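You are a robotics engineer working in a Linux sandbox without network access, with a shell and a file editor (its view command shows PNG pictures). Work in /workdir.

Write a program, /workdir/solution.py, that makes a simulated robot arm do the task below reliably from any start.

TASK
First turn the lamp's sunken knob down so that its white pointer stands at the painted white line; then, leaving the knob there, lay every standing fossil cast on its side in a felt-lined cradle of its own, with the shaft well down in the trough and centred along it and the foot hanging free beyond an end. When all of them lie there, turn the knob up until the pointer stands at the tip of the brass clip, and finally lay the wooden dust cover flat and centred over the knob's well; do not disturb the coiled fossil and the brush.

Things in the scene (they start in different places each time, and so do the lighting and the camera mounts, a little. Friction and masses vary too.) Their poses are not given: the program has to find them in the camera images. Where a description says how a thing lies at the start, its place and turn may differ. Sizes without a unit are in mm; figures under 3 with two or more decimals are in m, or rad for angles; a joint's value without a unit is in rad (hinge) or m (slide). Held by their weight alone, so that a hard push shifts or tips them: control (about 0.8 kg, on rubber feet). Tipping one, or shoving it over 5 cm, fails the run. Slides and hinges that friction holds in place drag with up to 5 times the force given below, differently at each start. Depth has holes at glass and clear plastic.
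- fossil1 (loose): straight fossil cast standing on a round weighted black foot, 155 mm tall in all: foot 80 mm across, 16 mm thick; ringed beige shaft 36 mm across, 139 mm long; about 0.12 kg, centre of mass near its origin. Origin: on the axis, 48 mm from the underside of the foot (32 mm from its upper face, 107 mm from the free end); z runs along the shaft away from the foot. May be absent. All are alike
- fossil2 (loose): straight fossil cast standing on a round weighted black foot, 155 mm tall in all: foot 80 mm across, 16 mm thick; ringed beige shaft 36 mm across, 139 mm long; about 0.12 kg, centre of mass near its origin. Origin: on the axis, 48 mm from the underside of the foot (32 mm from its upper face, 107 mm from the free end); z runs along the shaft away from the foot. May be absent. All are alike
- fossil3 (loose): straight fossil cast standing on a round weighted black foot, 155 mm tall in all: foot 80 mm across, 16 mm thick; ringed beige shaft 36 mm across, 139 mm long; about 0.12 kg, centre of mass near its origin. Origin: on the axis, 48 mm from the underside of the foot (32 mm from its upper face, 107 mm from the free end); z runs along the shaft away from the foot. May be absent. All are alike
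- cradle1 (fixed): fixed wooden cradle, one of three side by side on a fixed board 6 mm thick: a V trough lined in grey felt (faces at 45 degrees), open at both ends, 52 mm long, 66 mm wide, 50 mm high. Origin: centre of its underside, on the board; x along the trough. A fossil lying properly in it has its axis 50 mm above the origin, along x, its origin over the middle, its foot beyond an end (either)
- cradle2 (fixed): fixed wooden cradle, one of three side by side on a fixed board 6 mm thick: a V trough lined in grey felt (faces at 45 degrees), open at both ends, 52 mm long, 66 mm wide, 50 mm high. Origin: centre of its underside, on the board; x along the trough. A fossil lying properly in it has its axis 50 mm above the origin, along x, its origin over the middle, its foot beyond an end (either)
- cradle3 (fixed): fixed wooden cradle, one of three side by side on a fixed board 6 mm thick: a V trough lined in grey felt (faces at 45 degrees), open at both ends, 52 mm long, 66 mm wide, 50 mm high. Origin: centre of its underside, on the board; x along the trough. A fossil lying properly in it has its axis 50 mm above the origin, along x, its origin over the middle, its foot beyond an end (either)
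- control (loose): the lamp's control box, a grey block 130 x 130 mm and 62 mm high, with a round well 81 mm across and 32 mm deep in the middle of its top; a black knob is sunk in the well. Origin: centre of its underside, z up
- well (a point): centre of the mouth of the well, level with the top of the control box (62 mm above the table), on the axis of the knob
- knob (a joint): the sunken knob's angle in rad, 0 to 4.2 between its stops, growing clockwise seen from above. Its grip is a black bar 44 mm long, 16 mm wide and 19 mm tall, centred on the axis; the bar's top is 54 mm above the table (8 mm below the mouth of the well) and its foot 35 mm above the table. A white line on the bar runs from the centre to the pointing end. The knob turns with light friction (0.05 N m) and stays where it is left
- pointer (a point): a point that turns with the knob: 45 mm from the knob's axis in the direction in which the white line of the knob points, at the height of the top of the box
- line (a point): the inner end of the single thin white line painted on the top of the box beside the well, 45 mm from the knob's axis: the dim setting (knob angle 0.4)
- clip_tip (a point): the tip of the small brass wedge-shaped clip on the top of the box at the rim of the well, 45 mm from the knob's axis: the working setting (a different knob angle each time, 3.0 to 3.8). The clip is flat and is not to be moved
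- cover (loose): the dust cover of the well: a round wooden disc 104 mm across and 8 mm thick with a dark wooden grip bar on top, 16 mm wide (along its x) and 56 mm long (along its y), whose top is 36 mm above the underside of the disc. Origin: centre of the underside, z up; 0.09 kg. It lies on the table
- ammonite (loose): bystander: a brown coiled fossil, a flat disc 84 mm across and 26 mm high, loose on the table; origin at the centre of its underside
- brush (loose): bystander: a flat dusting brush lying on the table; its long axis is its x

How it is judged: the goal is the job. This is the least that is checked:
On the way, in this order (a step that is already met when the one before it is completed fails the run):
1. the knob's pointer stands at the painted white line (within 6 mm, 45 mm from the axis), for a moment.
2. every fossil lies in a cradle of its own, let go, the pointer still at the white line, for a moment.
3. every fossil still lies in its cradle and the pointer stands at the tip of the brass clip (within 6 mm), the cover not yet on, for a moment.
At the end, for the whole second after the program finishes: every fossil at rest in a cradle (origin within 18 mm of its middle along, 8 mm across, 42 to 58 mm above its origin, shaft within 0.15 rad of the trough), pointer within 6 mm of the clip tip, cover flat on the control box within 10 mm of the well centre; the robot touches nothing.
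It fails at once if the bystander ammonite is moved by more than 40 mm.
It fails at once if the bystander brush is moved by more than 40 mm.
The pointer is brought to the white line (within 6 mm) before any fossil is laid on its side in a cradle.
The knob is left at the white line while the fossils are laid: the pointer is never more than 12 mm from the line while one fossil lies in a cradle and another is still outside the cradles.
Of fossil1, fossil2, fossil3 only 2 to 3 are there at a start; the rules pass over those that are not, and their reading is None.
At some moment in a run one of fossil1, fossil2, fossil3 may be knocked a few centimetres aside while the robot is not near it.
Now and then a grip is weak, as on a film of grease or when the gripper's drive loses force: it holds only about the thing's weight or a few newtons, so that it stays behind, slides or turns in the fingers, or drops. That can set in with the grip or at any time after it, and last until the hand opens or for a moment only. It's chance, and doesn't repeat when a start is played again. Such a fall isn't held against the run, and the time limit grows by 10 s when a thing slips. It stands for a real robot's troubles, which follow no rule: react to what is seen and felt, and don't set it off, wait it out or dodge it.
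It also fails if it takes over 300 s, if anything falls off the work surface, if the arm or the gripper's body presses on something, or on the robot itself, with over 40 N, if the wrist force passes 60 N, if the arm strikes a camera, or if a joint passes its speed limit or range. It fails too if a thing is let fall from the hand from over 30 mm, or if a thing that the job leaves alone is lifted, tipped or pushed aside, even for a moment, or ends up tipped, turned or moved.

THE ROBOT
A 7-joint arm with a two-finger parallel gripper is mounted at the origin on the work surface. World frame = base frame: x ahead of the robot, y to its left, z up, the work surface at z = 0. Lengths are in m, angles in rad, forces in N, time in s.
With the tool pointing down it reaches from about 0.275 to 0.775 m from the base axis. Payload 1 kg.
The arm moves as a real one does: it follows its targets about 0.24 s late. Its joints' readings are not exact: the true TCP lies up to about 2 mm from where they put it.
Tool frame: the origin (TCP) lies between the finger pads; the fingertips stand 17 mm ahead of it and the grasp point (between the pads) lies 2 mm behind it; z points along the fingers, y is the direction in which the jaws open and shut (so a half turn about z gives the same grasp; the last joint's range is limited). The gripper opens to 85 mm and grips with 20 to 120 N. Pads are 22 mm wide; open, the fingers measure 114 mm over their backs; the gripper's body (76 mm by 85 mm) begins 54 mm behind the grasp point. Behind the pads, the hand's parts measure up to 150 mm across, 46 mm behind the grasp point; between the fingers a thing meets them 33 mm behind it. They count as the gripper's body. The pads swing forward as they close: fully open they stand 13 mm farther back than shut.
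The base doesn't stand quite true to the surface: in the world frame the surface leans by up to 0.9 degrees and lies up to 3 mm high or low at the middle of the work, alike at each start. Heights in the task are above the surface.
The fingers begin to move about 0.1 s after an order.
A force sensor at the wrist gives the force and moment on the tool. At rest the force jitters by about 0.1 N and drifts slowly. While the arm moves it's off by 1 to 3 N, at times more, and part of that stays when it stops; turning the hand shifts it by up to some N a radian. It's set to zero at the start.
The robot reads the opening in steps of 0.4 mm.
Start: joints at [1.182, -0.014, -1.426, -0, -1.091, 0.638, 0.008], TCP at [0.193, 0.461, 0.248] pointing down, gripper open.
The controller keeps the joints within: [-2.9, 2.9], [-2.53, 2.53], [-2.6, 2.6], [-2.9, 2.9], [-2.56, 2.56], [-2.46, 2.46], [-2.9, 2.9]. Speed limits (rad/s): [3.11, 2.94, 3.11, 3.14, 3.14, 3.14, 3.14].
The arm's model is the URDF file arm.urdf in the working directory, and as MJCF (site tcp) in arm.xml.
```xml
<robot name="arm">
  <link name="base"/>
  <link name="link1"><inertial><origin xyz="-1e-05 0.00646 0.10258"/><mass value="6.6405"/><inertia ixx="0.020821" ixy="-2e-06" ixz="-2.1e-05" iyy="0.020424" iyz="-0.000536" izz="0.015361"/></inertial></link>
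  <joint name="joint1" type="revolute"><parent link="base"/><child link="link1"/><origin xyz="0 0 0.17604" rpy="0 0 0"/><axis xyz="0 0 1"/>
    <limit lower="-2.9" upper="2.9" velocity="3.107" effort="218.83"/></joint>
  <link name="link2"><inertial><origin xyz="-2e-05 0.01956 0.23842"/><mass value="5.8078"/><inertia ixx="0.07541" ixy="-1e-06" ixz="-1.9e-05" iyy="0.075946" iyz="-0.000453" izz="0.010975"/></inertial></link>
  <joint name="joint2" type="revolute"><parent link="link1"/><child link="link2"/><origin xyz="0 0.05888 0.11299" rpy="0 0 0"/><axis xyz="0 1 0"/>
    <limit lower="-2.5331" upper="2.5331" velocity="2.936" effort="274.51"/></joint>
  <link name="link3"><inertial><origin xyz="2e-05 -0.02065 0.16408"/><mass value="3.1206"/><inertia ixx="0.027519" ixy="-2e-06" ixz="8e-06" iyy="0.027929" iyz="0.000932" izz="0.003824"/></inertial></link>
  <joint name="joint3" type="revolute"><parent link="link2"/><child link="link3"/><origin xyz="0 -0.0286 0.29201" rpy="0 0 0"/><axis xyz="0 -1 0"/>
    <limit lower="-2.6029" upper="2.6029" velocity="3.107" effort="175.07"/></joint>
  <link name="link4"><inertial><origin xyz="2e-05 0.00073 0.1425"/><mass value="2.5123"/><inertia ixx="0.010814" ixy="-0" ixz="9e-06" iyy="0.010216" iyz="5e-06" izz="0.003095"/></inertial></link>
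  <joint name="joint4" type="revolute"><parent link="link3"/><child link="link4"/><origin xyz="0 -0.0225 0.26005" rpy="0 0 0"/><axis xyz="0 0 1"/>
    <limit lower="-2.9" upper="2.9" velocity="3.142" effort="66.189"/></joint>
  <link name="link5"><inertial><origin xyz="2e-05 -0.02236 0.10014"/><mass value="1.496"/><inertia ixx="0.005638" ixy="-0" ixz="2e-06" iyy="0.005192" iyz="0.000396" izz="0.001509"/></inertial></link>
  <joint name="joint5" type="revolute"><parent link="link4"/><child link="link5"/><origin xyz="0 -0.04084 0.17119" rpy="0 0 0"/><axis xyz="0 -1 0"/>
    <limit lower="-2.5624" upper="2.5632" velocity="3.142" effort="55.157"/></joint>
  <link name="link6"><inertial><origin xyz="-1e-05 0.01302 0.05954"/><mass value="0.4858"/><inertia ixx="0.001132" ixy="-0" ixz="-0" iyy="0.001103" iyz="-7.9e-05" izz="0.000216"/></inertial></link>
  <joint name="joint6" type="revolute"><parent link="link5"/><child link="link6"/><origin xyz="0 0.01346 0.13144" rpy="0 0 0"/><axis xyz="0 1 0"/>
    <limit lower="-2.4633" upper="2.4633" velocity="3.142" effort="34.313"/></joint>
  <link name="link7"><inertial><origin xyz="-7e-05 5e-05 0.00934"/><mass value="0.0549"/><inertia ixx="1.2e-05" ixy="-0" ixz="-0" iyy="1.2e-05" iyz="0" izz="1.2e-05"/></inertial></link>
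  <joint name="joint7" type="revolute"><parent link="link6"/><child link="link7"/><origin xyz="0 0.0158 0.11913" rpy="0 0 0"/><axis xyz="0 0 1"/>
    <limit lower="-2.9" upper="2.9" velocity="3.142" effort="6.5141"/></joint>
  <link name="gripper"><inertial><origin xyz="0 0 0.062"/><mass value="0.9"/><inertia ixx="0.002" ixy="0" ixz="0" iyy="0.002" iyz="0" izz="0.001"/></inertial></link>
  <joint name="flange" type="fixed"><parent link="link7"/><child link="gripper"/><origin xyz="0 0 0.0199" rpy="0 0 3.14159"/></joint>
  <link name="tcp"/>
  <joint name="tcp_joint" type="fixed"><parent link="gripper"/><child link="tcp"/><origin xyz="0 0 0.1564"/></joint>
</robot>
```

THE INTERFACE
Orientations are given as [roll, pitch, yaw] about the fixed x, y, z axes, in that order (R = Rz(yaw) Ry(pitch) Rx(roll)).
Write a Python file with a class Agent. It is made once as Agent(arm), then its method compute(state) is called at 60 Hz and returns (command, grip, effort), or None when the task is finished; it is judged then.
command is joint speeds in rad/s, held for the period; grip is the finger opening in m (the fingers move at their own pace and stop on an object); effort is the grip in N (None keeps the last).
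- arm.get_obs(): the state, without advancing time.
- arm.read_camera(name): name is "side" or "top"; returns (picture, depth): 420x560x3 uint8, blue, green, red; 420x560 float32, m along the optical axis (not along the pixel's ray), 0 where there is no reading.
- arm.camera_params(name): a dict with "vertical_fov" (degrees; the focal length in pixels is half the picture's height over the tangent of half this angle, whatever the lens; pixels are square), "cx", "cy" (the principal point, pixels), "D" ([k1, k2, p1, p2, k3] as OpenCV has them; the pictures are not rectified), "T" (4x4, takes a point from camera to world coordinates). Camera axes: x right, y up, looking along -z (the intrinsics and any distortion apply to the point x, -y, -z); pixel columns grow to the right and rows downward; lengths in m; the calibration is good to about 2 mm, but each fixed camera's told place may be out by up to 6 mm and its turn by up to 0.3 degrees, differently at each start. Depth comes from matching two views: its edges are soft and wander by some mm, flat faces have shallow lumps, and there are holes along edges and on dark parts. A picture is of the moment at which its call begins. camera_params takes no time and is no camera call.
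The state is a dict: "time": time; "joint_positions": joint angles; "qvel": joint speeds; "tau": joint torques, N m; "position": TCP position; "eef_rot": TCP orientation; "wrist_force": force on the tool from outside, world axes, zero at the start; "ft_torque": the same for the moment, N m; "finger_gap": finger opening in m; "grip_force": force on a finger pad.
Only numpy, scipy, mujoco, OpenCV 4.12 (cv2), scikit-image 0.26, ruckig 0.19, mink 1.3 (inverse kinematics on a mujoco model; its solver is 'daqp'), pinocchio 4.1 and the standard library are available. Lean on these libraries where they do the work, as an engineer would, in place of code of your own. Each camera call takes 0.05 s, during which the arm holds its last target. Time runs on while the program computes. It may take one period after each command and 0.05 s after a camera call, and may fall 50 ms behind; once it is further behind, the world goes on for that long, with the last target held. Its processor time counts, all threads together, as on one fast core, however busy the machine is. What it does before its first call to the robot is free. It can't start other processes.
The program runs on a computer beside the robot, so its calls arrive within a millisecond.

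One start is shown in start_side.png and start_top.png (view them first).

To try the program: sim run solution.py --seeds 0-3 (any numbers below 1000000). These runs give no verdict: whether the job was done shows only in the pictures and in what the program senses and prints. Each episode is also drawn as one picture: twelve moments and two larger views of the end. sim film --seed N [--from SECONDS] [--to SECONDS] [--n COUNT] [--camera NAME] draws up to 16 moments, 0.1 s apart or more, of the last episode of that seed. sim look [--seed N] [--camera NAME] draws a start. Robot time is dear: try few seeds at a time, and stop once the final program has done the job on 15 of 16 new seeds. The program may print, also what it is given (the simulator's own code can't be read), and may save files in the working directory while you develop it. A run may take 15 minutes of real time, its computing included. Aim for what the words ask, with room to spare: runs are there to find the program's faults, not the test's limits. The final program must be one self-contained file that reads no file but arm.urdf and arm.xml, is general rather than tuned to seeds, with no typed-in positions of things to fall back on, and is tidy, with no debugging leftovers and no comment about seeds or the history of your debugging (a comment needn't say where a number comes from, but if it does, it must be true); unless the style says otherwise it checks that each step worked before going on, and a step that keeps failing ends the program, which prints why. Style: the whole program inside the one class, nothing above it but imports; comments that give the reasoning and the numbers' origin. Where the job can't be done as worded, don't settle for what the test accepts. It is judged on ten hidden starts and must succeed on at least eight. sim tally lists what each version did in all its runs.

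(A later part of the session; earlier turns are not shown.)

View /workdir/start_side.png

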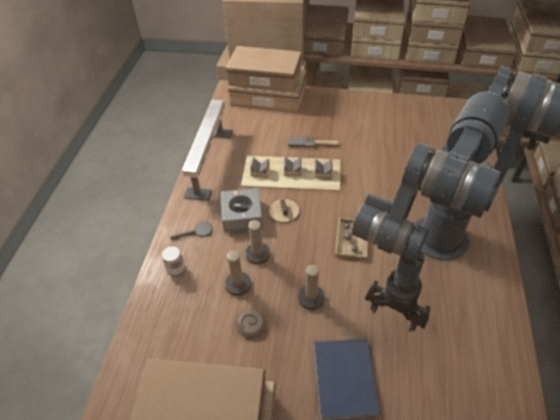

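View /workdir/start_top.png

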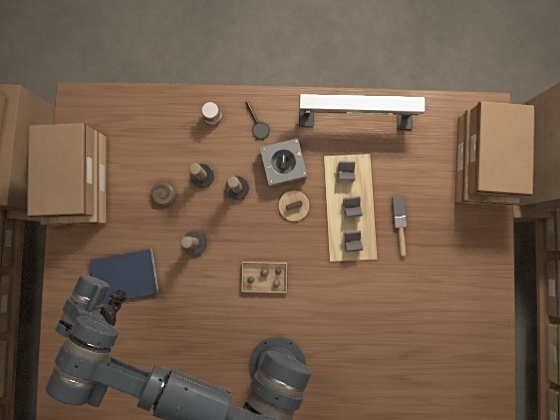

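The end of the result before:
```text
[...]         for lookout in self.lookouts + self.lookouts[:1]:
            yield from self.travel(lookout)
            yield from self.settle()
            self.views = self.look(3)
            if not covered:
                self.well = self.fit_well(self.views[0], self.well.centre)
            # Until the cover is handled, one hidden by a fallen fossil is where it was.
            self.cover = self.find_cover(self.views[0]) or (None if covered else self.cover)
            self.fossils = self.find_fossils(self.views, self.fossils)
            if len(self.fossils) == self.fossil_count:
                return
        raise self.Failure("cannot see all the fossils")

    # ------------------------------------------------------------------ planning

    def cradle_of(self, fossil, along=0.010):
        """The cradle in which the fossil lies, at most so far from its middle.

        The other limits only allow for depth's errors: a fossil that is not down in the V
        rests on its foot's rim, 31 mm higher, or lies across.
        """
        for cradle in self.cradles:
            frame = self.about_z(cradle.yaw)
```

```bash
cd /workdir; sed -n 400,905p solution.py
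```

```bash
cd /workdir; sed -n 905,1500p solution.py
```

```text
            frame = self.about_z(cradle.yaw)
            offset = (fossil.origin - [*cradle.centre, self.CRADLE_TOP]) @ frame
            if (np.all(np.abs(offset) < [along, 0.008, 0.011])
                    and abs(fossil.axis @ frame[:, 0]) > np.cos(0.2)):
                return cradle
        return None

    def cradle_goals(self):
        """Resting places (origin, axis, slack) in the cradles that hold no fossil."""
        goals = []
        taken = [self.cradle_of(f) for f in self.fossils]
        for cradle, side in itertools.product(self.cradles, (1, -1)):
            axis = side * self.about_z(cradle.yaw)[:, 0]
            # Dead centre leaves the foot only 6 mm from the cradle's end; this makes it 7.5.
            origin = np.array([*cradle.centre, self.CRADLE_TOP]) - 0.0015 * axis
            # The shaft must leave the hand (75 mm in radius) room at the knob and the cover.
            shaft = origin[:2] + np.outer(np.linspace(0, self.SHAFT_END, 5), axis[:2])
            later = [self.well.centre] + ([self.cover.origin[:2]] if self.cover else [])
            room = min(np.linalg.norm(shaft - p, axis=1).min() for p in later)
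            if room > 0.08 and not any(cradle is c for c in taken):
                goals.append((origin, axis, 0.006))
        return goals

    def table_goals(self):
        """Resting places on bare table nearby: standing, or lying on foot rim and free end."""
        x, y = self.free_spot(self.pose_of(self.q)[:2], 0.13)
        goals = [(np.array([x, y, -self.FOOT_UNDER]), self.UP, 0.02)]
        dip = np.arctan2(self.FOOT_R - self.SHAFT_R, self.SHAFT_END - self.FOOT_OVER)
        height = self.SHAFT_R + self.SHAFT_END * np.sin(dip)
        for yaw in np.arange(8) * np.pi / 4:
            axis = self.about_z(yaw) @ [np.cos(dip), 0, -np.sin(dip)]
            goals.append((np.array([x, y, height]) - 0.03 * axis * [1, 1, 0], axis, 0.02))
        return goals

    def headings(self, origin, axis):
        """Hand yaws whose jaws close square to a shaft, each with the shaft's elevation."""
        bearing = np.arctan2(origin[1], origin[0])
        if axis[2] > 0.99:
            return [(bearing + turn, np.pi / 2) for turn in np.radians(np.arange(-135, 136, 22.5))]
        yaws = np.arctan2(axis[1], axis[0]) + np.pi * np.arange(-2, 3)
        return [(yaw, np.arctan2(axis[2], axis @ self.about_z(yaw)[:, 0]))
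                for yaw in yaws if abs(yaw - bearing) < 3.0]

    def hand_pose(self, origin, yaw, elevation, hold):
        """Where the hand is when a fossil held in this way has this origin and direction."""
        pose = np.array([0, 0, 0, yaw, self.wrap(elevation - hold.angle)])
        pose[:3] = origin - self.rotation(pose) @ hold.origin
        return pose

    @staticmethod
    def hold_axis(angle):
        """A held shaft lies in the tool's xz plane, at an angle from x towards the wrist."""
        return np.array([np.cos(angle), 0.0, -np.sin(angle)])

    def strain(self, pose, world, margin):
        """Cost of a pose (awkward posture, little room; infinite if impossible), and its joints."""
        q = self.POSTURE.copy()
        q[0] = np.arctan2(pose[1], pose[0])
        q[6] = np.clip(q[0] - pose[3], -2.7, 2.7)
        q = self.solve(pose, q, 25) if abs(pose[4]) < np.radians(80) else None
        room = -1 if q is None else self.clearance(world, q)
        if room < margin:
            return np.inf, None
        bend = ((q - self.POSTURE) ** 2) @ [0, 0.5, 1, 0.5, 0.5, 0.5, 0.1]
        return bend + pose[4] ** 2 + 0.02 / room, q

    def put_options(self, hold, goals, skip=None):
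        """Possible hand poses for putting a held fossil on one of the goals."""
        hand = self.world(self.RELEASE_GAP, skip=skip)
        load = self.world(2 * self.SHAFT_R,
                          self.fossil_shapes(hold.origin, self.hold_axis(hold.angle)), skip)
        options = []
        for origin, axis, slack in goals:
            for yaw, elevation in self.headings(origin, axis):
                pose = self.hand_pose(origin, yaw, elevation, hold)
                cost, q = self.strain(pose, hand, 0.005)
                # The load is tried 12 mm up, since at the goal it touches by design.
                if cost < np.inf and self.strain(pose + [0, 0, 0.012, 0, 0], load, 0.004)[0] < np.inf:
                    # Laid on the table a fossil rolls, so standing it is preferred.
                    options.append(Record(cost=cost + 3 * (axis[2] < 0), pose=pose, q=q, hold=hold,
                                          slack=slack, hand=hand, load=load))
        return options

    def plan_put(self, q, hold, goals):
        options = self.put_options(hold, goals)
        yaw = self.pose_of(q)[3]
        options.sort(key=lambda option: option.cost + 0.3 * abs(option.pose[3] - yaw))
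        return next((option for option in options[:8] if self.plan_carry(q, option)), None)

    def plan_carry(self, q, put):
        """Adds the way from q to a put option; tells whether there is one.

        The way ends high over the goal, where the hold is checked. If the arm would hide the
        fossil there, the hand leans over to raise the foot into view.
        """
        raise_foot = -np.sign(np.cos(put.pose[4] + put.hold.angle))
        put.above = put.pose + [0, 0, 0.06, 0, 0]
        for lean in (0.0, 0.3, 0.6):
            # At 0.21 a fossil that swings foot down (0.14 from the fingers) still clears the box.
            shown = np.array([*put.pose[:2], max(0.21, put.above[2]), *put.pose[3:]])
            shown[4] += raise_foot * lean
            end = self.solve(shown, put.q, 15)
            if end is None or not self.in_view(end, put.hold, put.hand):
                continue
            put.carry = self.route(q, shown, put.load, lowest=shown[2])
            if put.carry is None:
                continue
            descent = [put.carry[-1][-1]]
            for pose, world in ((put.above, put.load), (put.pose + [0, 0, 0.012, 0, 0], put.load),
                                (self.backed_off(put.pose), put.hand)):
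                descent = self.line(descent[-1], pose)
                if descent is None or self.clearance(world, descent) < 0.003:
                    break
            else:
                return True
        return False

    def in_view(self, q, hold, world):
        """Whether a camera would see the foot and the near half of a held fossil at q."""
        position, axes = self.frame_of(q)
        along = np.outer(np.linspace(self.FOOT_UNDER, 0.02, 5), self.hold_axis(hold.angle))
        points = position + (hold.origin + along) @ axes.T
        for camera in self.cameras:
            columns, rows = np.clip(self.project(camera, points), 0, [559, 419]).astype(int).T
            if not self.arm_mask(camera, world, q)[rows, columns].any():
                return True
        return False

    def plan_pick(self, fossil):
        """The best grip on a fossil for which the whole way to a cradle is clear."""
        worlds = {gap: self.world(gap) for gap in (0.075, 0.052)}
        goals, pairs = self.cradle_goals(), []
        for (angle, depth), side in itertools.product(self.GRIPS, (1, -1)):
            hold = Record(angle=np.pi / 2 + side * angle)
            # The shaft crosses the pads at the TCP, 2 mm ahead of their middle.
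            hold.origin = -(self.SHAFT_END - depth) * self.hold_axis(hold.angle)
            picks = []
            for yaw, elevation in self.headings(fossil.origin, fossil.axis):
                pose = self.hand_pose(fossil.origin, yaw, elevation, hold)
                for penalty, (gap, world) in enumerate(worlds.items()):
                    cost = self.strain(pose, world, 0.003)[0] + penalty
                    if cost < np.inf:
                        picks.append(Record(cost=cost, pose=pose, gap=gap, hold=hold, fossil=fossil))
                        break
            if picks:
                pairs += itertools.product(picks, self.put_options(hold, goals, fossil))
        pairs.sort(key=lambda p: p[0].cost + p[1].cost + 0.3 * abs(p[0].pose[3] - p[1].pose[3]))
        for pick, put in pairs[:40]:
            pick.reach = self.route(self.q, self.backed_off(pick.pose), worlds[pick.gap])
            approach = pick.reach and self.line(pick.reach[-1][-1], pick.pose)
            if (approach is not None and self.clearance(worlds[pick.gap], approach) > 0.003
                    and self.plan_carry(approach[-1], put)):
                pick.put = put
                return pick
        return None

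    def plan_rescue(self, fossil):
        """A pinch from above on the foot of a lying fossil, and a way to bare table, or None."""
        if abs(fossil.axis[2]) > 0.6:
            return None
        gap, middle = 0.036, (self.FOOT_UNDER + self.FOOT_OVER) / 2
        # With the TCP at the top of the rim the fingertips stop 5 mm above the shaft.
        rim = self.UP - fossil.axis[2] * fossil.axis
        top = fossil.origin + middle * fossil.axis + self.FOOT_R * rim / np.linalg.norm(rim)
        yaw = np.arctan2(fossil.axis[0], -fossil.axis[1])
        yaw += np.pi * np.round((np.arctan2(top[1], top[0]) - yaw) / np.pi)
        grip = np.array([*top, yaw, 0.0])
        # The flat pads square the foot, which levels the shaft along the jaws.
        axis = np.array([0, np.sign(fossil.axis @ self.rotation(grip)[:, 1]), 0])
        hand = self.world(gap, skip=fossil)
        load = self.world(gap, self.fossil_shapes(self.FOOT_R * self.UP - middle * axis, axis), fossil)
        reach = self.route(self.q, self.backed_off(grip, 0.04), hand)
        approach = reach and self.line(reach[-1][-1], grip)
        if approach is None or self.clearance(hand, approach) < 0.002:
            return None
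        spot = self.free_spot(top[:2], 0.13)
        for turn in (0, 0.8, -0.8, 1.5, -1.5):
            goal = np.array([*spot, 2 * self.FOOT_R, yaw + turn, 0.0])
            goal[:3] -= 0.07 * self.rotation(goal) @ axis
            carry = self.route(approach[-1], goal + [0, 0, 0.03, 0, 0], load, lowest=0.16)
            if carry:
                return Record(gap=gap, grip=grip, reach=reach, carry=carry, goal=goal)
        return None

    def backed_off(self, pose, distance=0.065):
        """The pose from which the fingers go straight in to the given one."""
        return pose - np.array([*distance * self.rotation(pose)[:, 2], 0, 0])

    def route(self, q, goal, world, lowest=TRAVEL_HEIGHT):
        """Up, across and down, at the lowest height with 15 mm to spare; None if there is none."""
        start = self.pose_of(q)
        # Rising from or sinking to a tight place may be as tight as that place.
        for height in max(lowest, start[2], goal[2]) + np.array([0, 0.03, 0.07, 0.12]):
            legs, at = [], q
            for pose, across in (([*start[:2], height, *start[3:]], False),
                                 ([*goal[:2], height, *goal[3:]], True), (goal, False)):
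                leg = self.line(at, np.array(pose), around_base=across)
                if leg is None:
                    break
                need = 0.015 if across else min(0.004, self.clearance(world, at) - 0.002)
                if self.clearance(world, leg) < need:
                    break
                legs.append(leg)
                at = leg[-1]
            else:
                return legs
        return None

    def line(self, q, goal, around_base=False):
        """Joint waypoints along a straight line, or an arc about the base; None if out of reach."""
        start = self.pose_of(q)
        steps = np.abs(goal - start) / [0.015, 0.015, 0.015, 0.08, 0.06]
        poses = np.linspace(start, goal, int(steps.max()) + 3)
        if around_base:
            ends = np.array([complex(*start[:2]), complex(*goal[:2])])
            arc = (np.linspace(*np.abs(ends), len(poses))
                   * np.exp(1j * np.linspace(*np.angle(ends), len(poses))))
            poses[:, 0], poses[:, 1] = arc.real, arc.imag
        path = [q]
        for pose in poses[1:]:
            # Only long moves relax the posture; short ones near things leave it as it is.
            q = self.solve(pose, q, 4, relax=around_base)
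            if q is None or np.abs(q - path[-1]).max() > 0.35:
                return None
            path.append(q)
        return np.array(path)

    def free_spot(self, near, radius):
        """The middle of a patch of bare table in easy reach, close to the given point."""
        things = [self.raised] + [[f.origin[:2] + t * f.axis[:2]] for f in self.fossils
                                  for t in (self.FOOT_UNDER, 0.0, self.SHAFT_END)]
        if self.cover:
            things.append([self.cover.origin[:2]])
        spots = np.array([[r * np.cos(a), r * np.sin(a)] for r in np.arange(0.38, 0.66, 0.02)
                          for a in np.arange(-0.9, 0.91, 0.04)])
        room = cKDTree(np.concatenate(things)).query(spots)[0]
        return spots[np.argmax(np.minimum(room, radius) - 0.06 * np.linalg.norm(spots - near, axis=1))]

    # ------------------------------------------------------------------ arm and collision models

    def mount(self, base):
        """Places the arm's base in the table frame and sets up inverse kinematics for it."""
        self.base = base
        if not hasattr(self, "shoulder"):
            self.shoulder = self.spec.body("link1").pos.copy()
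        link = self.spec.body("link1")
        link.pos = base[:3, :3] @ self.shoulder + base[:3, 3]
        link.quat = Rotation.from_matrix(base[:3, :3]).as_quat(scalar_first=True)
        model = self.spec.copy().compile()
        self.kinematics = mink.Configuration(model)
        self.hand_task = mink.FrameTask("tcp", "site", position_cost=1.0, orientation_cost=0.3)
        weights = 0.003 * np.array([0.1, 1, 1, 0.6, 1, 1, 0.05])
        self.posture_task = mink.PostureTask(model, weights, gain=0.1)
        self.posture_task.set_target(self.POSTURE)
        self.damping_task = mink.DampingTask(model, weights)

    def solve(self, pose, q, iterations, relax=True):
        """Inverse kinematics from q; None if the pose is missed or a joint is near its limit."""
        self.kinematics.update(q)
        self.hand_task.set_target(mink.SE3.from_rotation_and_translation(
            mink.SO3.from_matrix(self.rotation(pose)), pose[:3]))
        tasks = [self.hand_task, self.posture_task if relax else self.damping_task]
        for _ in range(iterations):
            step = mink.solve_ik(self.kinematics, tasks, 1.0, "daqp", 1e-7, limits=[])
            self.kinematics.integrate_inplace(step * 0.3 / max(0.3, np.abs(step).max()), 1.0)
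        q = self.kinematics.q.copy()
        missed = np.abs(self.hand_task.compute_error(self.kinematics)).max() > 5e-4
        # Past -0.35 the elbow is nearly straight and small moves need fast joints.
        return None if missed or q[2] > -0.35 or np.any(np.abs(q) > self.JOINT_LIMIT) else q

    def frame_of(self, q):
        self.kinematics.update(q)
        data = self.kinematics.data
        return data.site_xpos[0].copy(), data.site_xmat[0].reshape(3, 3).copy()

    def pose_of(self, q):
        position, axes = self.frame_of(q)
        # The first and last joints tell which whole turn the yaw is in.
        rough = q[0] - q[6]
        yaw = rough + self.wrap(np.arctan2(axes[0, 1], -axes[1, 1]) - rough)
        return np.array([*position, yaw, np.arctan2(axes[2, 0], -axes[2, 2])])

    @staticmethod
    def rotation(pose):
        return Rotation.from_euler("ZXY", [pose[3], np.pi, pose[4]]).as_matrix()

    @staticmethod
    def about_z(angle):
        c, s = np.cos(angle), np.sin(angle)
        return np.array([[c, -s, 0], [s, c, 0], [0, 0, 1]])

    @staticmethod
    def wrap(angle):
        return (angle + np.pi) % (2 * np.pi) - np.pi

    @staticmethod
    def frame_along(axis):
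        """Some rotation whose third column is the axis."""
        across = np.cross([0, 1, 0] if abs(axis[1]) < 0.9 else [1, 0, 0], axis)
        across /= np.linalg.norm(across)
        return np.column_stack([across, np.cross(axis, across), axis])

    def hand_shapes(self, gap):
        """The two pads, the linkages behind them, the palm and the body, in the tool frame."""
        # The pads stand 13 mm back when fully open; a cubic is close to their swing's arc.
        back = 0.013 * (gap / 0.085) ** 3
        boxes = [([0.011, 0.00725, 0.019], [0, side * (gap / 2 + 0.00725), -0.002 - back])
                 for side in (1, -1)]
        boxes += [([0.0195, 0.0165, 0.02], [0, side * (gap / 2 + 0.0165), -0.043 - back])
                  for side in (1, -1)]
        boxes.append(([0.0195, 0.066, 0.03], [0, 0, -0.065]))
        return ([("box", half, centre, np.eye(3)) for half, centre in boxes]
                + [("cylinder", [0.043, 0.06, 0], [0, 0, -0.116], np.eye(3))])

    def fossil_shapes(self, origin, axis):
        return [("cylinder", [radius, (high - low) / 2, 0], origin + axis * (high + low) / 2,
                 self.frame_along(axis))
                for radius, low, high in ((self.FOOT_R, self.FOOT_UNDER, self.FOOT_OVER),
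                                          (self.SHAFT_R, self.FOOT_OVER, self.SHAFT_END))]

    def scene_shapes(self, skip):
        shapes = [("plane", [2, 2, 1], [0, 0, 0], np.eye(3))] + self.clutter
        shapes.append(("box", [self.BOX_HALF, self.BOX_HALF, self.BOX_TOP / 2],
                       [*self.well.centre, self.BOX_TOP / 2], self.about_z(self.box_yaw)))
        for cradle in self.cradles:
            # Each face of the V is a slab at 45 degrees, a shaft's radius from the axis.
            frame = self.about_z(cradle.yaw)
            top = np.array([*cradle.centre, self.CRADLE_TOP])
            for side in (1, -1):
                face = frame @ Rotation.from_euler("x", side * np.pi / 4).as_matrix()
                shapes.append(("box", [self.CRADLE_HALF[0], 0.02, 0.005],
                               top - (self.SHAFT_R + 0.005) * face[:, 2], face))
            shapes.append(("box", [*self.CRADLE_HALF, 0.015], [*cradle.centre, 0.015], frame))
        if self.cover and self.cover is not skip:
            origin, axes = self.cover.origin, self.cover.axes
            shapes.append(("cylinder", [self.COVER_R, self.COVER_DISC / 2, 0],
                           origin + axes[:, 2] * self.COVER_DISC / 2, axes))
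            shapes.append(("box", [*self.COVER_BAR_HALF, self.COVER_TOP / 2],
                           origin + axes[:, 2] * self.COVER_TOP / 2, axes))
        for fossil in self.fossils:
            if fossil is not skip:
                shapes += self.fossil_shapes(fossil.origin, fossil.axis)
        return shapes

    def world(self, gap, load=(), skip=None):
        """A collision model of the scene and the arm, with load held and skip left out."""
        spec = self.spec.copy()

        def add(body, moving, **geometry):
            spec.body(body).add_geom(contype=moving, conaffinity=not moving, margin=0.02, **geometry)

        def add_shapes(body, moving, shapes, offset):
            for kind, size, centre, axes in shapes:
                add(body, moving, type=getattr(mujoco.mjtGeom, "mjGEOM_" + kind.upper()), size=size,
                    pos=np.add(centre, offset),
                    quat=Rotation.from_matrix(axes).as_quat(scalar_first=True))

        # The arm up to the forearm counts as an obstacle, which keeps the wrist and hand off it.
        for body, radius, ends in self.LINKS:
            add(body, body > "link4", type=mujoco.mjtGeom.mjGEOM_CYLINDER, size=[radius, 0, 0],
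                fromto=ends)
        add_shapes("gripper", True, self.hand_shapes(gap) + list(load), spec.site("tcp").pos)
        if self.well:
            add_shapes("world", False, self.scene_shapes(skip), np.zeros(3))
        model = spec.compile()
        return Record(model=model, data=mujoco.MjData(model))

    @staticmethod
    def clearance(world, path):
        """The least distance to an obstacle over the joint positions, up to 20 mm."""
        least = 0.02
        for q in np.atleast_2d(path):
            world.data.qpos[:] = q
            mujoco.mj_kinematics(world.model, world.data)
            mujoco.mj_collision(world.model, world.data)
            least = np.min(world.data.contact.dist, initial=least)
        return least

    # ------------------------------------------------------------------ motion

    def wait(self, seconds):
        for _ in range(round(seconds / self.DT)):
            yield np.zeros(7)

    def settle(self):
        """Waits for the arm, which runs 0.24 s late, and plans on from where it really is."""
        yield from self.wait(0.35)
        for _ in range(30):
            if np.abs(self.state["qvel"]).max() < 0.008:
                break
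            yield from self.wait(2 * self.DT)
        yield from self.wait(0.1)
        self.q = np.array(self.state["joint_positions"])

    def step_to(self, q):
        speeds = np.clip((q - self.q) / self.DT, -1.3 * self.JOINT_SPEED, 1.3 * self.JOINT_SPEED)
        self.q = self.q + speeds * self.DT
        return speeds

    def follow(self, path, speed=0.35, spin=1.3, guard=30.0, holding=None):
        """Runs along joint waypoints and tells whether it got to the end.

        It stops if the force changes by guard, or if the fingers no longer hold that width.
        The default guard lies above what motion and turning do to the sensor's reading.
        """
        path = path + np.outer(np.linspace(1, 0, len(path)), self.q - path[0])
        poses = np.diff([self.pose_of(q) for q in path], axis=0)
        # Each stretch is measured in the seconds that its slowest limit asks for.
        seconds = np.max([np.linalg.norm(poses[:, :3], axis=1) / speed,
                          np.linalg.norm(poses[:, 3:], axis=1) / spin,
                          np.abs(np.diff(path, axis=0)).max(axis=1) / self.JOINT_SPEED], axis=0)
        knots = np.concatenate([[0], np.cumsum(seconds + 1e-6)])
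        curve = PchipInterpolator(knots, path)
        request, profile = ruckig.InputParameter(1), ruckig.Trajectory(1)
        request.current_position, request.target_position = [0.0], [knots[-1]]
        request.max_velocity, request.max_acceleration, request.max_jerk = [1.0], [2.5], [15.0]
        ruckig.Ruckig(1).calculate(request, profile)
        # A guarded move goes on feeling while the arm catches up with its target.
        times = np.arange(self.DT, profile.duration + self.DT + 0.3 * (guard < 10), self.DT)
        targets = curve([profile.at_time(min(t, profile.duration))[0][0] for t in times])
        baseline = np.mean(self.forces, axis=0)
        for target in targets:
            yield self.step_to(target)
            if (np.linalg.norm(np.mean(self.forces, axis=0) - baseline) > guard
                    or (holding and not self.holds(holding))):
                # The target is ahead of the arm: call it back to where the arm is.
                here = np.array(self.state["joint_positions"])
                self.contact = self.pose_of(here)
                while np.abs(self.q - here).max() > 1e-9:
                    yield self.step_to(here)
                return False
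        return True

    def follow_all(self, legs, holding=None):
        """Runs along a route; with something held, only for as long as it is held."""
        for leg in legs:
            if holding and not self.holds(holding):
                return
            if not (yield from self.follow(leg, speed=0.25 if holding else 0.4)):
                raise self.Failure("the arm ran into something")

    def move(self, goal, **limits):
        path = self.line(self.q, goal)
        if path is None:
            raise self.Failure(f"cannot reach {goal.round(3)}")
        return (yield from self.follow(path, **limits))

    def shift(self, offset, **limits):
        return (yield from self.move(self.pose_of(self.q) + [*offset, 0, 0], **limits))

    def travel(self, goal):
        if np.abs(goal - self.pose_of(self.q)).max() < 0.005:
            return
        legs = self.route(self.q, goal, self.world(self.gap))
        if legs is None:
            raise self.Failure(f"no clear way to {goal.round(3)}")
        yield from self.follow_all(legs)

    def lower(self, goal, slack):
        """Sets the load down by feel, up to slack below the goal. False if it lands early."""
        if not (yield from self.move(goal + [0, 0, 0.008 + slack, 0, 0], speed=0.07, guard=7.0)):
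            return False
        yield from self.settle()
        yield from self.move(goal - [0, 0, slack, 0, 0], speed=0.008, guard=2.5)
        return True

    def holds(self, width):
        return abs(self.state["finger_gap"] - width) < 0.005

    def close(self, width, effort):
        """Shuts the fingers and tells whether they hold something of this width firmly."""
        yield from self.settle()
        opening = self.gap
        for _ in range(3):
            self.gap, self.effort = 0.0, effort
            yield from self.wait_for_fingers()
            if not self.holds(width):
                return False
            if self.state["grip_force"] > effort / 2:
                return True
            self.say("the grip feels weak")
            yield from self.open(opening)
        return False

    def open(self, gap):
        self.gap = gap
        yield from self.wait_for_fingers()

    def wait_for_fingers(self):
        yield from self.wait(0.25)
        for _ in range(15):
            before = self.state["finger_gap"]
            yield from self.wait(0.15)
            if abs(self.state["finger_gap"] - before) < 0.0006:
                return

    def let_go(self, gap):
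        """Opens the hand and draws it straight back."""
        yield from self.wait(0.2)
        yield from self.open(gap)
        yield from self.move(self.backed_off(self.pose_of(self.q)), speed=0.1)

    # ------------------------------------------------------------------ cameras

    def open_camera(self, name):
        told = self.arm.camera_params(name)
```

```text
        told = self.arm.camera_params(name)
        focal = 210 / np.tan(np.radians(told["vertical_fov"]) / 2)
        matrix = np.array([[focal, 0, told["cx"]], [0, focal, told["cy"]], [0, 0, 1]])
        pixels = np.stack(np.meshgrid(np.arange(560.0), np.arange(420.0)), axis=-1)
        flat = cv2.undistortPoints(pixels.reshape(-1, 1, 2), matrix, told["D"]).reshape(420, 560, 2)
        # The pose is turned to OpenCV's axes: y down, looking along +z.
        return Record(name=name, matrix=matrix, lens=np.array(told["D"]),
                      rays=np.dstack([flat, np.ones((420, 560))]),
                      pose=np.array(told["T"]) @ np.diag([1.0, -1.0, -1.0, 1.0]))

    def look(self, count):
        """One view per camera, averaged over count frames, with the arm's pixels marked."""
        views, world = [], self.world(self.state["finger_gap"])
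        for camera in self.cameras:
            pictures, depths = zip(*(self.arm.read_camera(camera.name) for _ in range(count)))
            picture = np.mean(pictures, axis=0, dtype=np.float32)
            depth = np.sum(depths, axis=0) / np.maximum(np.count_nonzero(depths, axis=0), 1)
            depth = cv2.medianBlur(depth.astype(np.float32), 3)
            # Across a depth edge the readings smear through the air between the two surfaces.
            smooth = cv2.morphologyEx(depth, cv2.MORPH_GRADIENT, np.ones((3, 3))) < 0.025
            free = ~self.arm_mask(camera, world, self.state["joint_positions"])
            views.append(Record(camera=camera, picture=picture, depth=depth, free=free,
                                solid=smooth & (depth > 0)))
        return views

    def arm_mask(self, camera, world, q):
        """The pixels that the arm covers at q, and three more for depth's soft edges."""
        model, data = world.model, world.data
        data.qpos[:] = q
        mujoco.mj_kinematics(model, data)
        mask = np.zeros((420, 560), np.uint8)
        for geom in np.flatnonzero(model.geom_bodyid):
            size, centre = model.geom_size[geom], data.geom_xpos[geom]
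            axes = data.geom_xmat[geom].reshape(3, 3)
            if model.geom_type[geom] == mujoco.mjtGeom.mjGEOM_BOX:
                points = self.corners(size, centre, axes)
            else:
                points = self.cylinder(centre, axes, size[0], -size[1], size[1])
            cv2.fillConvexPoly(mask, self.hull(camera, points).round().astype(np.int32), 1)
        return cv2.dilate(mask, np.ones((7, 7))) > 0

    @staticmethod
    def points(view):
        pose = view.camera.pose
        return (view.camera.rays * view.depth[..., None]) @ pose[:3, :3].T + pose[:3, 3]

    @staticmethod
    def in_work_area(points):
        """Table within the arm's reach, and a little beyond for the obstacles around it."""
        x, y, z = np.moveaxis(points, -1, 0)
        return (x > 0.05) & (x < 0.95) & (np.abs(y) < 0.8) & (z > -0.03) & (z < 0.5)

    @staticmethod
    def project(camera, points):
        local = (points - camera.pose[:3, 3]) @ camera.pose[:3, :3]
        pixels = cv2.projectPoints(local.reshape(-1, 3), np.zeros(3), np.zeros(3),
                                   camera.matrix, camera.lens)[0]
        return pixels.reshape(*points.shape[:-1], 2)

    def hull(self, camera, points):
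        return cv2.convexHull(self.project(camera, points).astype(np.float32))[:, 0]

    @staticmethod
    def corners(half, centre, axes):
        return (np.array(list(itertools.product((-1, 1), repeat=3))) * half) @ axes.T + centre

    def circle(self, centre, radius, axes=np.eye(3)):
        angles = np.arange(24) * np.pi / 12
        return centre + radius * np.column_stack([np.cos(angles), np.sin(angles)]) @ axes[:, :2].T

    def cylinder(self, origin, axes, radius, low, high):
        return np.vstack([self.circle(origin + t * axes[:, 2], radius, axes) for t in (low, high)])

    @staticmethod
    def sample(picture, pixels):
        return cv2.remap(picture, np.atleast_3d(pixels).astype(np.float32), None, cv2.INTER_LINEAR)

    def contrast(self, view, outline, colour=None):
        """How strongly the picture changes across a polygon of pixels, summed along it.

        With colour weights only a change towards that colour inside counts; without, any.
        The square root keeps one strong stray edge from outvoting the rest.
        """
        outline = np.asarray(outline, np.float32)
        sides = np.roll(outline, -1, axis=0) - outline
        lengths = np.linalg.norm(sides, axis=1) + 1e-9
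        ends = np.cumsum(lengths)
        along = (np.arange(96) + 0.5) / 96 * ends[-1]
        side = np.searchsorted(ends, along)
        tangent = sides[side] / lengths[side, None]
        pixels = outline[side] + tangent * (along - ends[side] + lengths[side])[:, None]
        inward = tangent[:, ::-1] * [-1, 1] * np.sign(cv2.contourArea(outline, True))
        inner, outer = self.sample(view.picture, np.array([pixels + inward, pixels - inward]))
        change = np.linalg.norm(inner - outer, axis=1) if colour is None else (inner - outer) @ colour
        columns, rows = np.clip(pixels, 0, [559, 419]).astype(int).T
        return np.mean(view.free[rows, columns] * change / np.sqrt(np.abs(change) + 10)) * ends[-1]

    @staticmethod
    def maximise(score, start, scale, search=()):
        """Best parameters near start: a grid search over offsets, then a simplex polish."""
        start, scale = np.array(start, float), np.array(scale, float)
        grid = itertools.product(*search, *[[0]] * (len(start) - len(search)))
        best = max((start + offset for offset in grid), key=score)
        simplex = np.vstack([np.zeros(len(start)), np.eye(len(start))])
        result = optimize.minimize(lambda u: -score(best + u * scale), simplex[0], method="Nelder-Mead",
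                                   options=dict(initial_simplex=simplex, xatol=0.05, fatol=np.inf))
        return best + result.x * scale, -result.fun

    def level(self, views):
        """Turns and lifts each camera so that it sees the table at z = 0; the base follows."""
        planes, middle = [], self.MIDDLE

        def levelling(plane):
            transform = np.eye(4)
            transform[:3, :3] = Rotation.from_rotvec([-plane[1], plane[0], 0]).as_matrix()
            transform[:3, 3] = middle - transform[:3, :3] @ (middle + plane[2] * self.UP)
            return transform

        for view in views:
            points = self.points(view)[view.solid & view.free] - middle
            points = points[np.all(np.abs(points) < [0.3, 0.55, 0.03], axis=1)]
            terms = np.column_stack([points[:, :2], np.ones(len(points))])
            flat = np.ones(len(points), bool)
            for tolerance in (0.012, 0.008, 0.005, 0.004, 0.004):
                plane = np.linalg.lstsq(terms[flat], points[flat, 2], rcond=None)[0]
                flat = np.abs(terms @ plane - points[:, 2]) < tolerance
            view.camera.pose = levelling(plane) @ view.camera.pose
            planes.append(plane)
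        # The surface is within 3 mm of the base's zero, which is nearer than the cameras know it.
        self.mount(levelling(np.mean(planes, axis=0) * [1, 1, 0]))

    def sliding(self, p):
        """A move by x, y and a turn about the middle of the work, as a 4x4 transform."""
        transform = np.eye(4)
        transform[:3, :3] = self.about_z(p[2])
        transform[:3, 3] = self.MIDDLE - transform[:3, :3] @ self.MIDDLE + [p[0], p[1], 0]
        return transform

    def hand_error(self, view, empty, position, axes):
        """How far along the jaws the hand's line of symmetry shows from where the arm has it."""
        # Over wood the hand takes nearly all the warmth away and its shadow less than half.
        before, now = -empty.picture @ self.GREY, -view.picture @ self.GREY
        wood = before > 0.55 * np.median(before[empty.free])
        layers = np.dstack([np.clip(now / np.maximum(before, 1), 0.2, 0.6), wood]).astype(np.float32)
        step, half = 0.0005, 180
        y, z = np.meshgrid(np.arange(-220, 221) * step, np.arange(-0.12, 0, 0.002))
        plane = position + y[..., None] * axes[:, 1] + z[..., None] * axes[:, 2]
        patch = self.sample(layers, self.project(view.camera, plane))
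        shifts, asymmetry = np.arange(-40, 41), []
        for middle in 220 + shifts:
            left, right = patch[:, middle - half:middle][:, ::-1], patch[:, middle + 1:middle + half + 1]
            weight = left[..., 1] * right[..., 1]
            asymmetry.append(np.sum(weight * (left[..., 0] - right[..., 0]) ** 2) / (weight.sum() + 1))
        if min(asymmetry) >= 0.3 * np.median(asymmetry):
            return None
        return shifts[np.argmin(asymmetry)] * step

    def align(self, view):
        """Slides another camera until it sees the well and the fossils where the top one does."""
        def score(p):
            camera = Record(**{**vars(view.camera), "pose": self.sliding(p) @ view.camera.pose})
            moved = Record(camera=camera, picture=view.picture, free=view.free)
            return (2 * self.well_contrast(moved, self.well.centre)
                    + sum(self.fossil_contrast([moved], f.origin, f.axis) for f in self.fossils)
                    - 20 * (p[2] / 0.005) ** 2)

        offsets = np.arange(-0.02, 0.021, 0.004)
        best, _ = self.maximise(score, [0, 0, 0], [0.002, 0.002, 0.004], [offsets, offsets])
        view.camera.pose = self.sliding(best) @ view.camera.pose

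    # ------------------------------------------------------------------ finding things

    @staticmethod
    def blobs(points, mask, least=12):
        """Connected patches of the mask, each with its points and their bounding rectangle."""
        labels, _ = ndimage.label(mask)
        found = []
        for index, window in enumerate(ndimage.find_objects(labels), 1):
            patch = points[window][labels[window] == index]
            if len(patch) >= least:
                centre, size, degrees = cv2.minAreaRect(patch[:, :2].astype(np.float32))
                found.append(Record(points=patch, centre=np.array(centre), size=np.array(size),
                                    yaw=np.radians(degrees), top=np.percentile(patch[:, 2], 95)))
        return found

    def survey(self, views):
        """Finds everything in the first views, and maps what is not to move.

        Depth says what is where; its edges wander, so colour edges then fix each pose.
        """
        self.views, top = views, views[0]
        points = self.points(top)
        height = points[..., 2]
        seen = top.free & (top.depth > 0) & self.in_work_area(points)

        def misfit(blob, size, tall):
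            return np.abs(np.sort(blob.size) - size).sum() + 3 * abs(blob.top - tall)

        def best(cut, size, tall):
            found = [b for b in self.blobs(points, seen & (height > cut))
                     if misfit(b, size, tall) < 0.07 and np.hypot(*b.centre) < 0.85]
            return sorted(found, key=lambda b: misfit(b, size, tall))

        boxes = best(0.042, 2 * self.BOX_HALF, self.BOX_TOP)
        cradles = best(0.026, 2 * np.array(self.CRADLE_HALF), self.CRADLE_TOP - 0.005)[:3]
        tips = best(0.125, 2 * self.SHAFT_R, self.SHAFT_END - self.FOOT_UNDER)
        self.cover = self.find_cover(top)
        if not boxes or len(cradles) < 3 or not 2 <= len(tips) <= 3 or self.cover is None:
            raise self.Failure(f"found {len(boxes)} boxes, {len(cradles)} cradles, {len(tips)} "
                               f"fossils and {'a' if self.cover else 'no'} cover")
        self.well, self.box_yaw = self.fit_well(top, boxes[0].centre), boxes[0].yaw
        # The cradles stand side by side, so the troughs run roughly square to their row.
        centres = np.array([b.centre for b in cradles])
        across = np.linalg.svd(centres - centres.mean(axis=0))[2][1]
        self.cradles = [self.fit_cradle(top, c, np.arctan2(across[1], across[0])) for c in centres]
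        self.fossils = [self.fit_standing(views, b.centre) for b in tips]
        self.fossil_count = len(self.fossils)
        self.align(views[1])
        self.map_fixed_things(views)

    def map_fixed_things(self, views):
        """A height map of all but the fossils and the cover, and boxes around the clutter."""
        def outside(points, circles):
            return np.all([np.linalg.norm(points[..., :2] - centre[:2], axis=-1) > radius
                           for centre, radius in circles], axis=0)

        loose = ([(f.origin, self.FOOT_R + 0.025) for f in self.fossils]
                 + [(self.cover.origin, self.COVER_R + 0.01)])
        modelled = [(c.centre, 0.085) for c in self.cradles] + [(self.well.centre, 0.105)]
        relief = np.zeros((200, 330))
        for view in views:
            points = self.points(view)
            fixed = view.free & view.solid & self.in_work_area(points) & (points[..., 2] > 0.010)
            # The box counts even where a loose thing stands close by.
            fixed[fixed] = outside(points[fixed], loose) | self.on_box(points[fixed])
            np.maximum.at(relief, self.cells(points[fixed]), points[fixed][:, 2])
            if view is views[0]:
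                self.raised = points[fixed][:, :2]
                fixed[fixed] = outside(points[fixed], modelled)
                self.clutter = [("box", [*b.size / 2 + 0.004, b.top / 2 + 0.002],
                                 [*b.centre, b.top / 2], self.about_z(b.yaw))
                                for b in self.blobs(points, fixed)]
        # The cells are 5 mm wide; two more all round allow for depth's wandering edges.
        self.relief = ndimage.maximum_filter(relief, 5)

    def on_box(self, points):
        local = (points - [*self.well.centre, 0]) @ self.about_z(self.box_yaw)
        return np.all(np.abs(local) < [self.BOX_HALF + 0.008] * 2 + [self.BOX_TOP + 0.01], axis=1)

    @staticmethod
    def cells(points):
        return tuple(((points[:, :2] + [0, 0.8]) / 0.005).astype(int).T)

    def well_contrast(self, view, centre):
        rim = self.circle(np.array([*centre, self.BOX_TOP]), self.WELL_R)
        return self.contrast(view, self.project(view.camera, rim), self.DARK)

    def fit_well(self, view, centre):
        offsets = np.arange(-0.015, 0.016, 0.003)
        best, _ = self.maximise(lambda p: self.well_contrast(view, p), centre, [0.002, 0.002],
                                [offsets, offsets])
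        return Record(centre=best)

    def fit_cradle(self, view, centre, yaw):
        # The felt's outline: two top edges joined by the V at each end.
        (length, width), top = self.CRADLE_HALF, self.CRADLE_TOP
        bottom = top - np.sqrt(2) * self.SHAFT_R
        end = np.array([[length, -width + 0.002, top], [length, 0, bottom], [length, width - 0.002, top]])
        felt = np.vstack([end, end * [-1, -1, 1]])

        def score(p):
            outline = felt @ self.about_z(p[2]).T + [p[0], p[1], 0]
            return self.contrast(view, self.project(view.camera, outline), self.GREY)
< truncated lines 274-296 >
...ints[:, 2] > np.median(blob.points[:, 2])].mean(axis=0)
        disc = beside[np.linalg.norm(beside[:, :2] - blob.centre, axis=1) < 0.043]
        if len(disc) < 50:
            return None
        terms = np.column_stack([disc[:, :2] - blob.centre, np.ones(len(disc))])
        plane = optimize.least_squares(lambda p: terms @ p - disc[:, 2], [0, 0, np.median(disc[:, 2])],
                                       loss="cauchy", f_scale=0.003).x
        normal = np.array([-plane[0], -plane[1], 1]) / np.hypot(1, np.hypot(*plane[:2]))
        rise = (crest - [*blob.centre, plane[2]]) @ normal + self.COVER_DISC
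        if abs(rise - self.COVER_TOP) > 0.015:
            return None
        origin = blob.points.mean(axis=0)
        origin = origin - normal * ((origin - [*blob.centre, plane[2]]) @ normal + self.COVER_DISC)
        # Nearly level on the table or the box is flat on it.
        for surface in (0.0, self.BOX_TOP):
            if normal[2] > 0.985 and abs(origin[2] - surface) < 0.007:
                origin[2], normal = surface, self.UP
        slope = Rotation.align_vectors(normal, self.UP)[0].as_matrix()

        def score(p):
            centre, axes = np.array([p[0], p[1], origin[2]]), slope @ self.about_z(p[2])
            rim = self.circle(centre + self.COVER_DISC * normal, self.COVER_R, axes)
            bar = self.corners([*self.COVER_BAR_HALF, 0], centre + self.COVER_TOP * normal, axes)
            return (self.contrast(view, self.project(view.camera, rim))
                    + self.contrast(view, self.hull(view.camera, bar), self.DARK))

        offsets = np.arange(-0.008, 0.009, 0.004)
        yaw = blob.yaw + np.pi / 2 * (blob.size[1] > blob.size[0])
        p, contrast = self.maximise(score, [*origin[:2], yaw], [0.002, 0.002, 0.08],
                                    [offsets, offsets, [-0.25, 0, 0.25]])
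        return Record(origin=np.array([p[0], p[1], origin[2]]), axes=slope @ self.about_z(p[2]),
                      contrast=contrast)

    def read_dial(self, view):
        """Knob angles of the pointer, the line and the clip, and the pointer's heading."""
        headings = np.radians(np.arange(0, 360, 0.5))
        rays = np.column_stack([np.cos(headings), np.sin(headings), 0 * headings])

        def spokes(inner, outer, height):
            ring = np.linspace(inner, outer, 12)[:, None, None] * rays + [*self.well.centre, height]
            return self.sample(view.picture, self.project(view.camera, ring))

        def peak(profile, allowed, width):
            """Centroid of the highest peak's upper half."""
            profile = ndimage.gaussian_filter1d(profile - np.median(profile), 3, mode="wrap")
            at = np.argmax(np.where(allowed, profile, -np.inf))
            offset = self.wrap(headings - headings[at])
            weight = np.maximum(profile - profile[at] / 2, 0) * (np.abs(offset) < width)
            if profile[at] < 3:
                raise self.Failure("cannot make out the marks on the control box")
            return headings[at] + weight @ offset / weight.sum()

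        # White stands out in blue, and brass in red minus blue. The marks lie outside 45 mm.
        lid = spokes(0.047, 0.058, self.BOX_TOP).mean(axis=0)
        warmth = -lid @ self.GREY
        blue = lid[:, 0] - ndimage.median_filter(lid[:, 0], 81, mode="wrap")
        brass = headings[np.argmax(warmth)]
        line = peak(blue, np.abs(self.wrap(headings - brass - 3.0)) < 0.6, 0.15)

        def knob_angle(heading):
            middle = self.KNOB_RANGE / 2
            return middle + self.wrap(self.KNOB_DIM + line - heading - middle)

        clip = peak(warmth, np.abs(knob_angle(headings) - 3.4) < 0.6, 0.3)
        # A glint on the bar is short; the pointer is bright along its whole length.
        bar = spokes(0.008, 0.019, self.KNOB_TOP).mean(axis=2)
        pointer = self.pointer_slope(view, peak(np.sqrt(bar).mean(axis=0) ** 2, True, 0.5))
        return Record(heading=pointer, pointer=knob_angle(pointer), line=self.KNOB_DIM,
                      clip=knob_angle(clip))

    def pointer_slope(self, view, heading):
        """Refines the pointer's heading by the slope of the white line itself.

        Seen from the well's centre, which may be half a mm out, so short a line would be
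        misread by 0.04 rad. That first reading keeps a fifth of the weight.
        """
        along, across = np.arange(0.003, 0.0191, 0.001), np.arange(-0.006, 0.0061, 0.0005)
        frame = self.about_z(heading)
        patch = (along[:, None, None] * frame[:, 0] + across[:, None] * frame[:, 1]
                 + [*self.well.centre, self.KNOB_TOP])
        bright = self.sample(view.picture, self.project(view.camera, patch)).mean(axis=2)
        floor = bright.min(axis=1, keepdims=True) + 0.25 * np.ptp(bright, axis=1, keepdims=True)
        weight = np.maximum(bright - floor, 1e-6)
        slope = np.polyfit(along, weight @ across / weight.sum(axis=1), 1)[0]
        return heading + 0.8 * np.clip(slope, -0.1, 0.1)

    def fossil_contrast(self, views, origin, axis):
        axes, total = self.frame_along(axis), 0.0
        foot = self.cylinder(origin, axes, self.FOOT_R, self.FOOT_UNDER, self.FOOT_OVER)
        shaft = self.cylinder(origin, axes, self.SHAFT_R, self.FOOT_OVER, self.SHAFT_END)
        for view in views:
            total += self.contrast(view, self.hull(view.camera, foot), (self.GREY + self.DARK) / 2)
            total += self.contrast(view, self.hull(view.camera, shaft))
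        return total

    def fit_standing(self, views, centre):
        offsets = np.arange(-0.008, 0.009, 0.004)
        best, _ = self.maximise(
            lambda p: self.fossil_contrast(views[:1], np.array([*p, -self.FOOT_UNDER]), self.UP),
            centre, [0.002, 0.002], [offsets, offsets])
        return Record(origin=np.array([*best, -self.FOOT_UNDER]), axis=self.UP)

    def fossil_distance(self, points, origins, axes):
        """Signed distances of points (columns) from fossils' surfaces (rows)."""
        origins, axes = np.atleast_2d(origins, axes)
        along = axes @ points.T - np.sum(origins * axes, axis=1)[:, None]
        squared = np.sum(points ** 2, axis=1) - 2 * origins @ points.T + np.sum(origins ** 2, axis=1)[:, None]
        out = np.sqrt(np.maximum(squared - along ** 2, 0))
        return np.minimum(
            np.maximum(out - self.FOOT_R, np.maximum(self.FOOT_UNDER - along, along - self.FOOT_OVER)),
            np.maximum(out - self.SHAFT_R, np.maximum(self.FOOT_UNDER - along, along - self.SHAFT_END)))

    def support(self, points, origins, axes):
        """How many of the points each fossil pose explains, to depth's few mm."""
        return np.exp(-(self.fossil_distance(points, origins, axes) / 0.007) ** 2).sum(axis=1)

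    def loose_points(self, views):
        """Depth points above the fixed things and the cover, and the same pushed into a shaft."""
        clouds, cores = [], []
        for view in views:
            points = self.points(view)
            keep = view.free & view.solid & self.in_work_area(points)
            keep[keep] = points[keep][:, 2] > self.relief[self.cells(points[keep])] + 0.010
            keep &= np.hypot(points[..., 0], points[..., 1]) < 0.9
            if self.cover:
                offset = points - self.cover.origin
                keep &= ((np.hypot(offset[..., 0], offset[..., 1]) > self.COVER_R + 0.005)
                         | (offset[..., 2] > self.COVER_TOP + 0.006))
            cloud = points[ndimage.binary_opening(keep, np.ones((2, 2)))][::2]
            rays = cloud - view.camera.pose[:3, 3]
            clouds.append(cloud)
            # A point on the shaft is about 14 mm short of its axis along the line of sight.
            cores.append(cloud + 0.014 * rays / np.linalg.norm(rays, axis=1, keepdims=True))
        return np.concatenate(clouds), np.concatenate(cores)

    def find_fossils(self, views, expected):
        """Finds the fossils in any pose, best supported first."""
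        cloud, cores = self.loose_points(views)
        found = []
        while len(found) < self.fossil_count and len(cloud) >= 50:
            # Depth tells the two ends apart poorly, so colour has a say in which is the foot.
            fits = [self.sharpen(views, fit) for fit in self.fit_fossil(cloud, cores, expected)
                    if self.support(cloud, fit.origin, fit.axis)[0] > 45]
            if not fits:
                break
            fossil = max(fits, key=lambda f: (self.fossil_contrast(views, f.origin, f.axis)
                                              + self.support(cloud, f.origin, f.axis)[0]))
            found.append(fossil)
            rest = self.fossil_distance(cloud, fossil.origin, fossil.axis)[0] > 0.016
            cloud, cores = cloud[rest], cores[rest]
        return found

    def fit_fossil(self, cloud, cores, expected):
        """The pose that explains most points and its reverse: RANSAC, then least squares."""
        first, second = cores[self.random.integers(len(cores), size=(2, 1500))]
        span = np.linalg.norm(second - first, axis=1)
        pairs = np.flatnonzero((span > 0.04) & (span < 0.13))[:150]
        axes = np.repeat((second - first)[pairs] / span[pairs, None], 4, axis=0)
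        origins = (np.repeat(second[pairs], 4, axis=0)
                   - axes * np.tile([0.1, 0.08, 0.06, 0.04], len(pairs))[:, None])
        # Besides those lines through two points: standing under a point, or as last seen.
        standing = first[:100] * [1, 1, 0] - self.FOOT_UNDER * self.UP
        origins = np.vstack([origins, standing] + [f.origin for f in expected])
        axes = np.vstack([axes, np.tile(self.UP, (len(standing), 1))] + [f.axis for f in expected])

        def polished(origin, axis):
            near = cloud[self.fossil_distance(cloud, origin, axis)[0] < 0.035]
            p = optimize.least_squares(
                lambda p: self.fossil_distance(near, *self.nudged(origin, axis, p))[0], np.zeros(5),
                loss="cauchy", f_scale=0.004, x_scale=[1, 1, 1, 15, 15], max_nfev=15).x
            return self.nudged(origin, axis, p)

        leaders = np.argsort(-self.support(cloud[::2], origins, axes))[:3]
        origin, axis = max((polished(origins[i], axes[i]) for i in leaders),
                           key=lambda fit: self.support(cloud, *fit)[0])
        reverse = polished(origin + (self.SHAFT_END + self.FOOT_UNDER) * axis, -axis)
        # A fossil does not come to rest balanced on its free end.
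        return [Record(origin=o, axis=a) for o, a in ((origin, axis), reverse) if a[2] > -0.9]

    def nudged(self, origin, axis, p):
        """A pose moved along its axis, twice across it, and tipped twice."""
        frame = self.frame_along(axis)
        axis = frame @ [p[3], p[4], 1]
        return origin + frame @ [p[1], p[2], p[0]], axis / np.linalg.norm(axis)

    def sharpen(self, views, fossil):
        """Moves a pose from depth onto the colour edges. Depth is vaguest along the shaft.

        A fossil can only rest near upright on the table by standing flat, and near a
        trough's axis by lying in the V, so there fewer unknowns are left to fit.
        """
        if fossil.axis[2] > 0.97 and abs(fossil.origin[2] + self.FOOT_UNDER) < 0.03:
            return self.fit_standing(views, (fossil.origin + 0.04 * fossil.axis)[:2])
        origin, axis, unknowns = fossil.origin, fossil.axis, 5
        cradle = self.cradle_of(fossil, along=0.025)
        if cradle:
            trough, middle = self.about_z(cradle.yaw)[:, 0], np.array([*cradle.centre, self.CRADLE_TOP])
            origin = middle + trough * ((origin - middle) @ trough)
            axis, unknowns = trough * np.sign(axis @ trough), 1
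        spread = np.array([0.015, 0.004, 0.004, 0.05, 0.05])

        def pose(u):
            return self.nudged(origin, axis, np.pad(u, (0, 5 - unknowns)) * spread)

        best, _ = self.maximise(lambda u: self.fossil_contrast(views, *pose(u)) - 20 * u @ u,
                                np.zeros(unknowns), [0.15, 0.5, 0.5, 0.5, 0.5][:unknowns],
                                [np.arange(-1.4, 1.41, 0.2)])
        origin, axis = pose(best)
        return Record(origin=origin, axis=axis)

    def has_moved(self, fossil):
        """Whether the depth over a fossil's shaft has changed since the scene was observed."""
        shaft = self.cylinder(fossil.origin, self.frame_along(fossil.axis), self.SHAFT_R,
                              self.FOOT_OVER, self.SHAFT_END)
        for before, now in zip(self.views, self.look(2)):
            mask = np.zeros((420, 560), np.uint8)
            cv2.fillConvexPoly(mask, self.hull(now.camera, shaft).round().astype(np.int32), 1)
            mask = (mask > 0) & before.free & before.solid & now.free & (now.depth > 0)
            # Depth noise is about 4 mm a frame; 15 mm over a fifth of the shaft is no noise.
            changed = np.abs(now.depth - before.depth)[mask] > 0.015
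            if len(changed) > 40 and changed.mean() > 0.2:
                return True
        return False

    def see_hold(self, hold):
        """How the fossil sits in the fingers: the given hold itself if the cameras agree with it.

        Between flat pads the shaft can only turn about the jaws' axis and slide. Depth finds
        both roughly; colour edges refine them, with a few mm of play for the arm's own error.
        None if the fossil cannot be seen.
        """
        views = self.look(2)
        position, axes = self.frame_of(self.q)
        cloud = self.loose_points(views)[0]
        cloud = cloud[np.linalg.norm(cloud - position, axis=1) < 0.17]
        for other in self.fossils:
            cloud = cloud[self.fossil_distance(cloud, other.origin, other.axis)[0] > 0.014]

        def in_hand(angle, reach, across=0.0, sideways=0.0):
            axis = self.hold_axis(angle)
            return across * self.hold_axis(angle + np.pi / 2) - reach * axis + [0, sideways, 0], axis

        def placed(p):
            origin, axis = in_hand(*p)
            return position + axes @ origin, axes @ axis

        def score(p):
            return (self.fossil_contrast(views, *placed(p)) + self.support(cloud, *placed(p))[0]
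                    - 15 * np.sum((p[2:] / 0.003) ** 2))

        reach = -hold.origin @ self.hold_axis(hold.angle)
        grid = list(itertools.product(hold.angle + np.arange(-1.8, 1.81, 0.06),
                                      np.arange(0.02, self.SHAFT_END + 0.011, 0.006)))
        support = self.support(cloud, *np.swapaxes([placed(p) for p in grid], 0, 1))
        if support.max() < 30:
            return None
        best, _ = self.maximise(score, [*grid[np.argmax(support)], 0, 0], [0.04, 0.002, 0.002, 0.002],
                                [[-0.06, 0, 0.06], np.arange(-0.018, 0.019, 0.003)])
        if abs(best[0] - hold.angle) < 0.15 and abs(best[1] - reach) < 0.007:
            return hold
        return Record(origin=in_hand(*best[:3])[0], angle=best[0])
```

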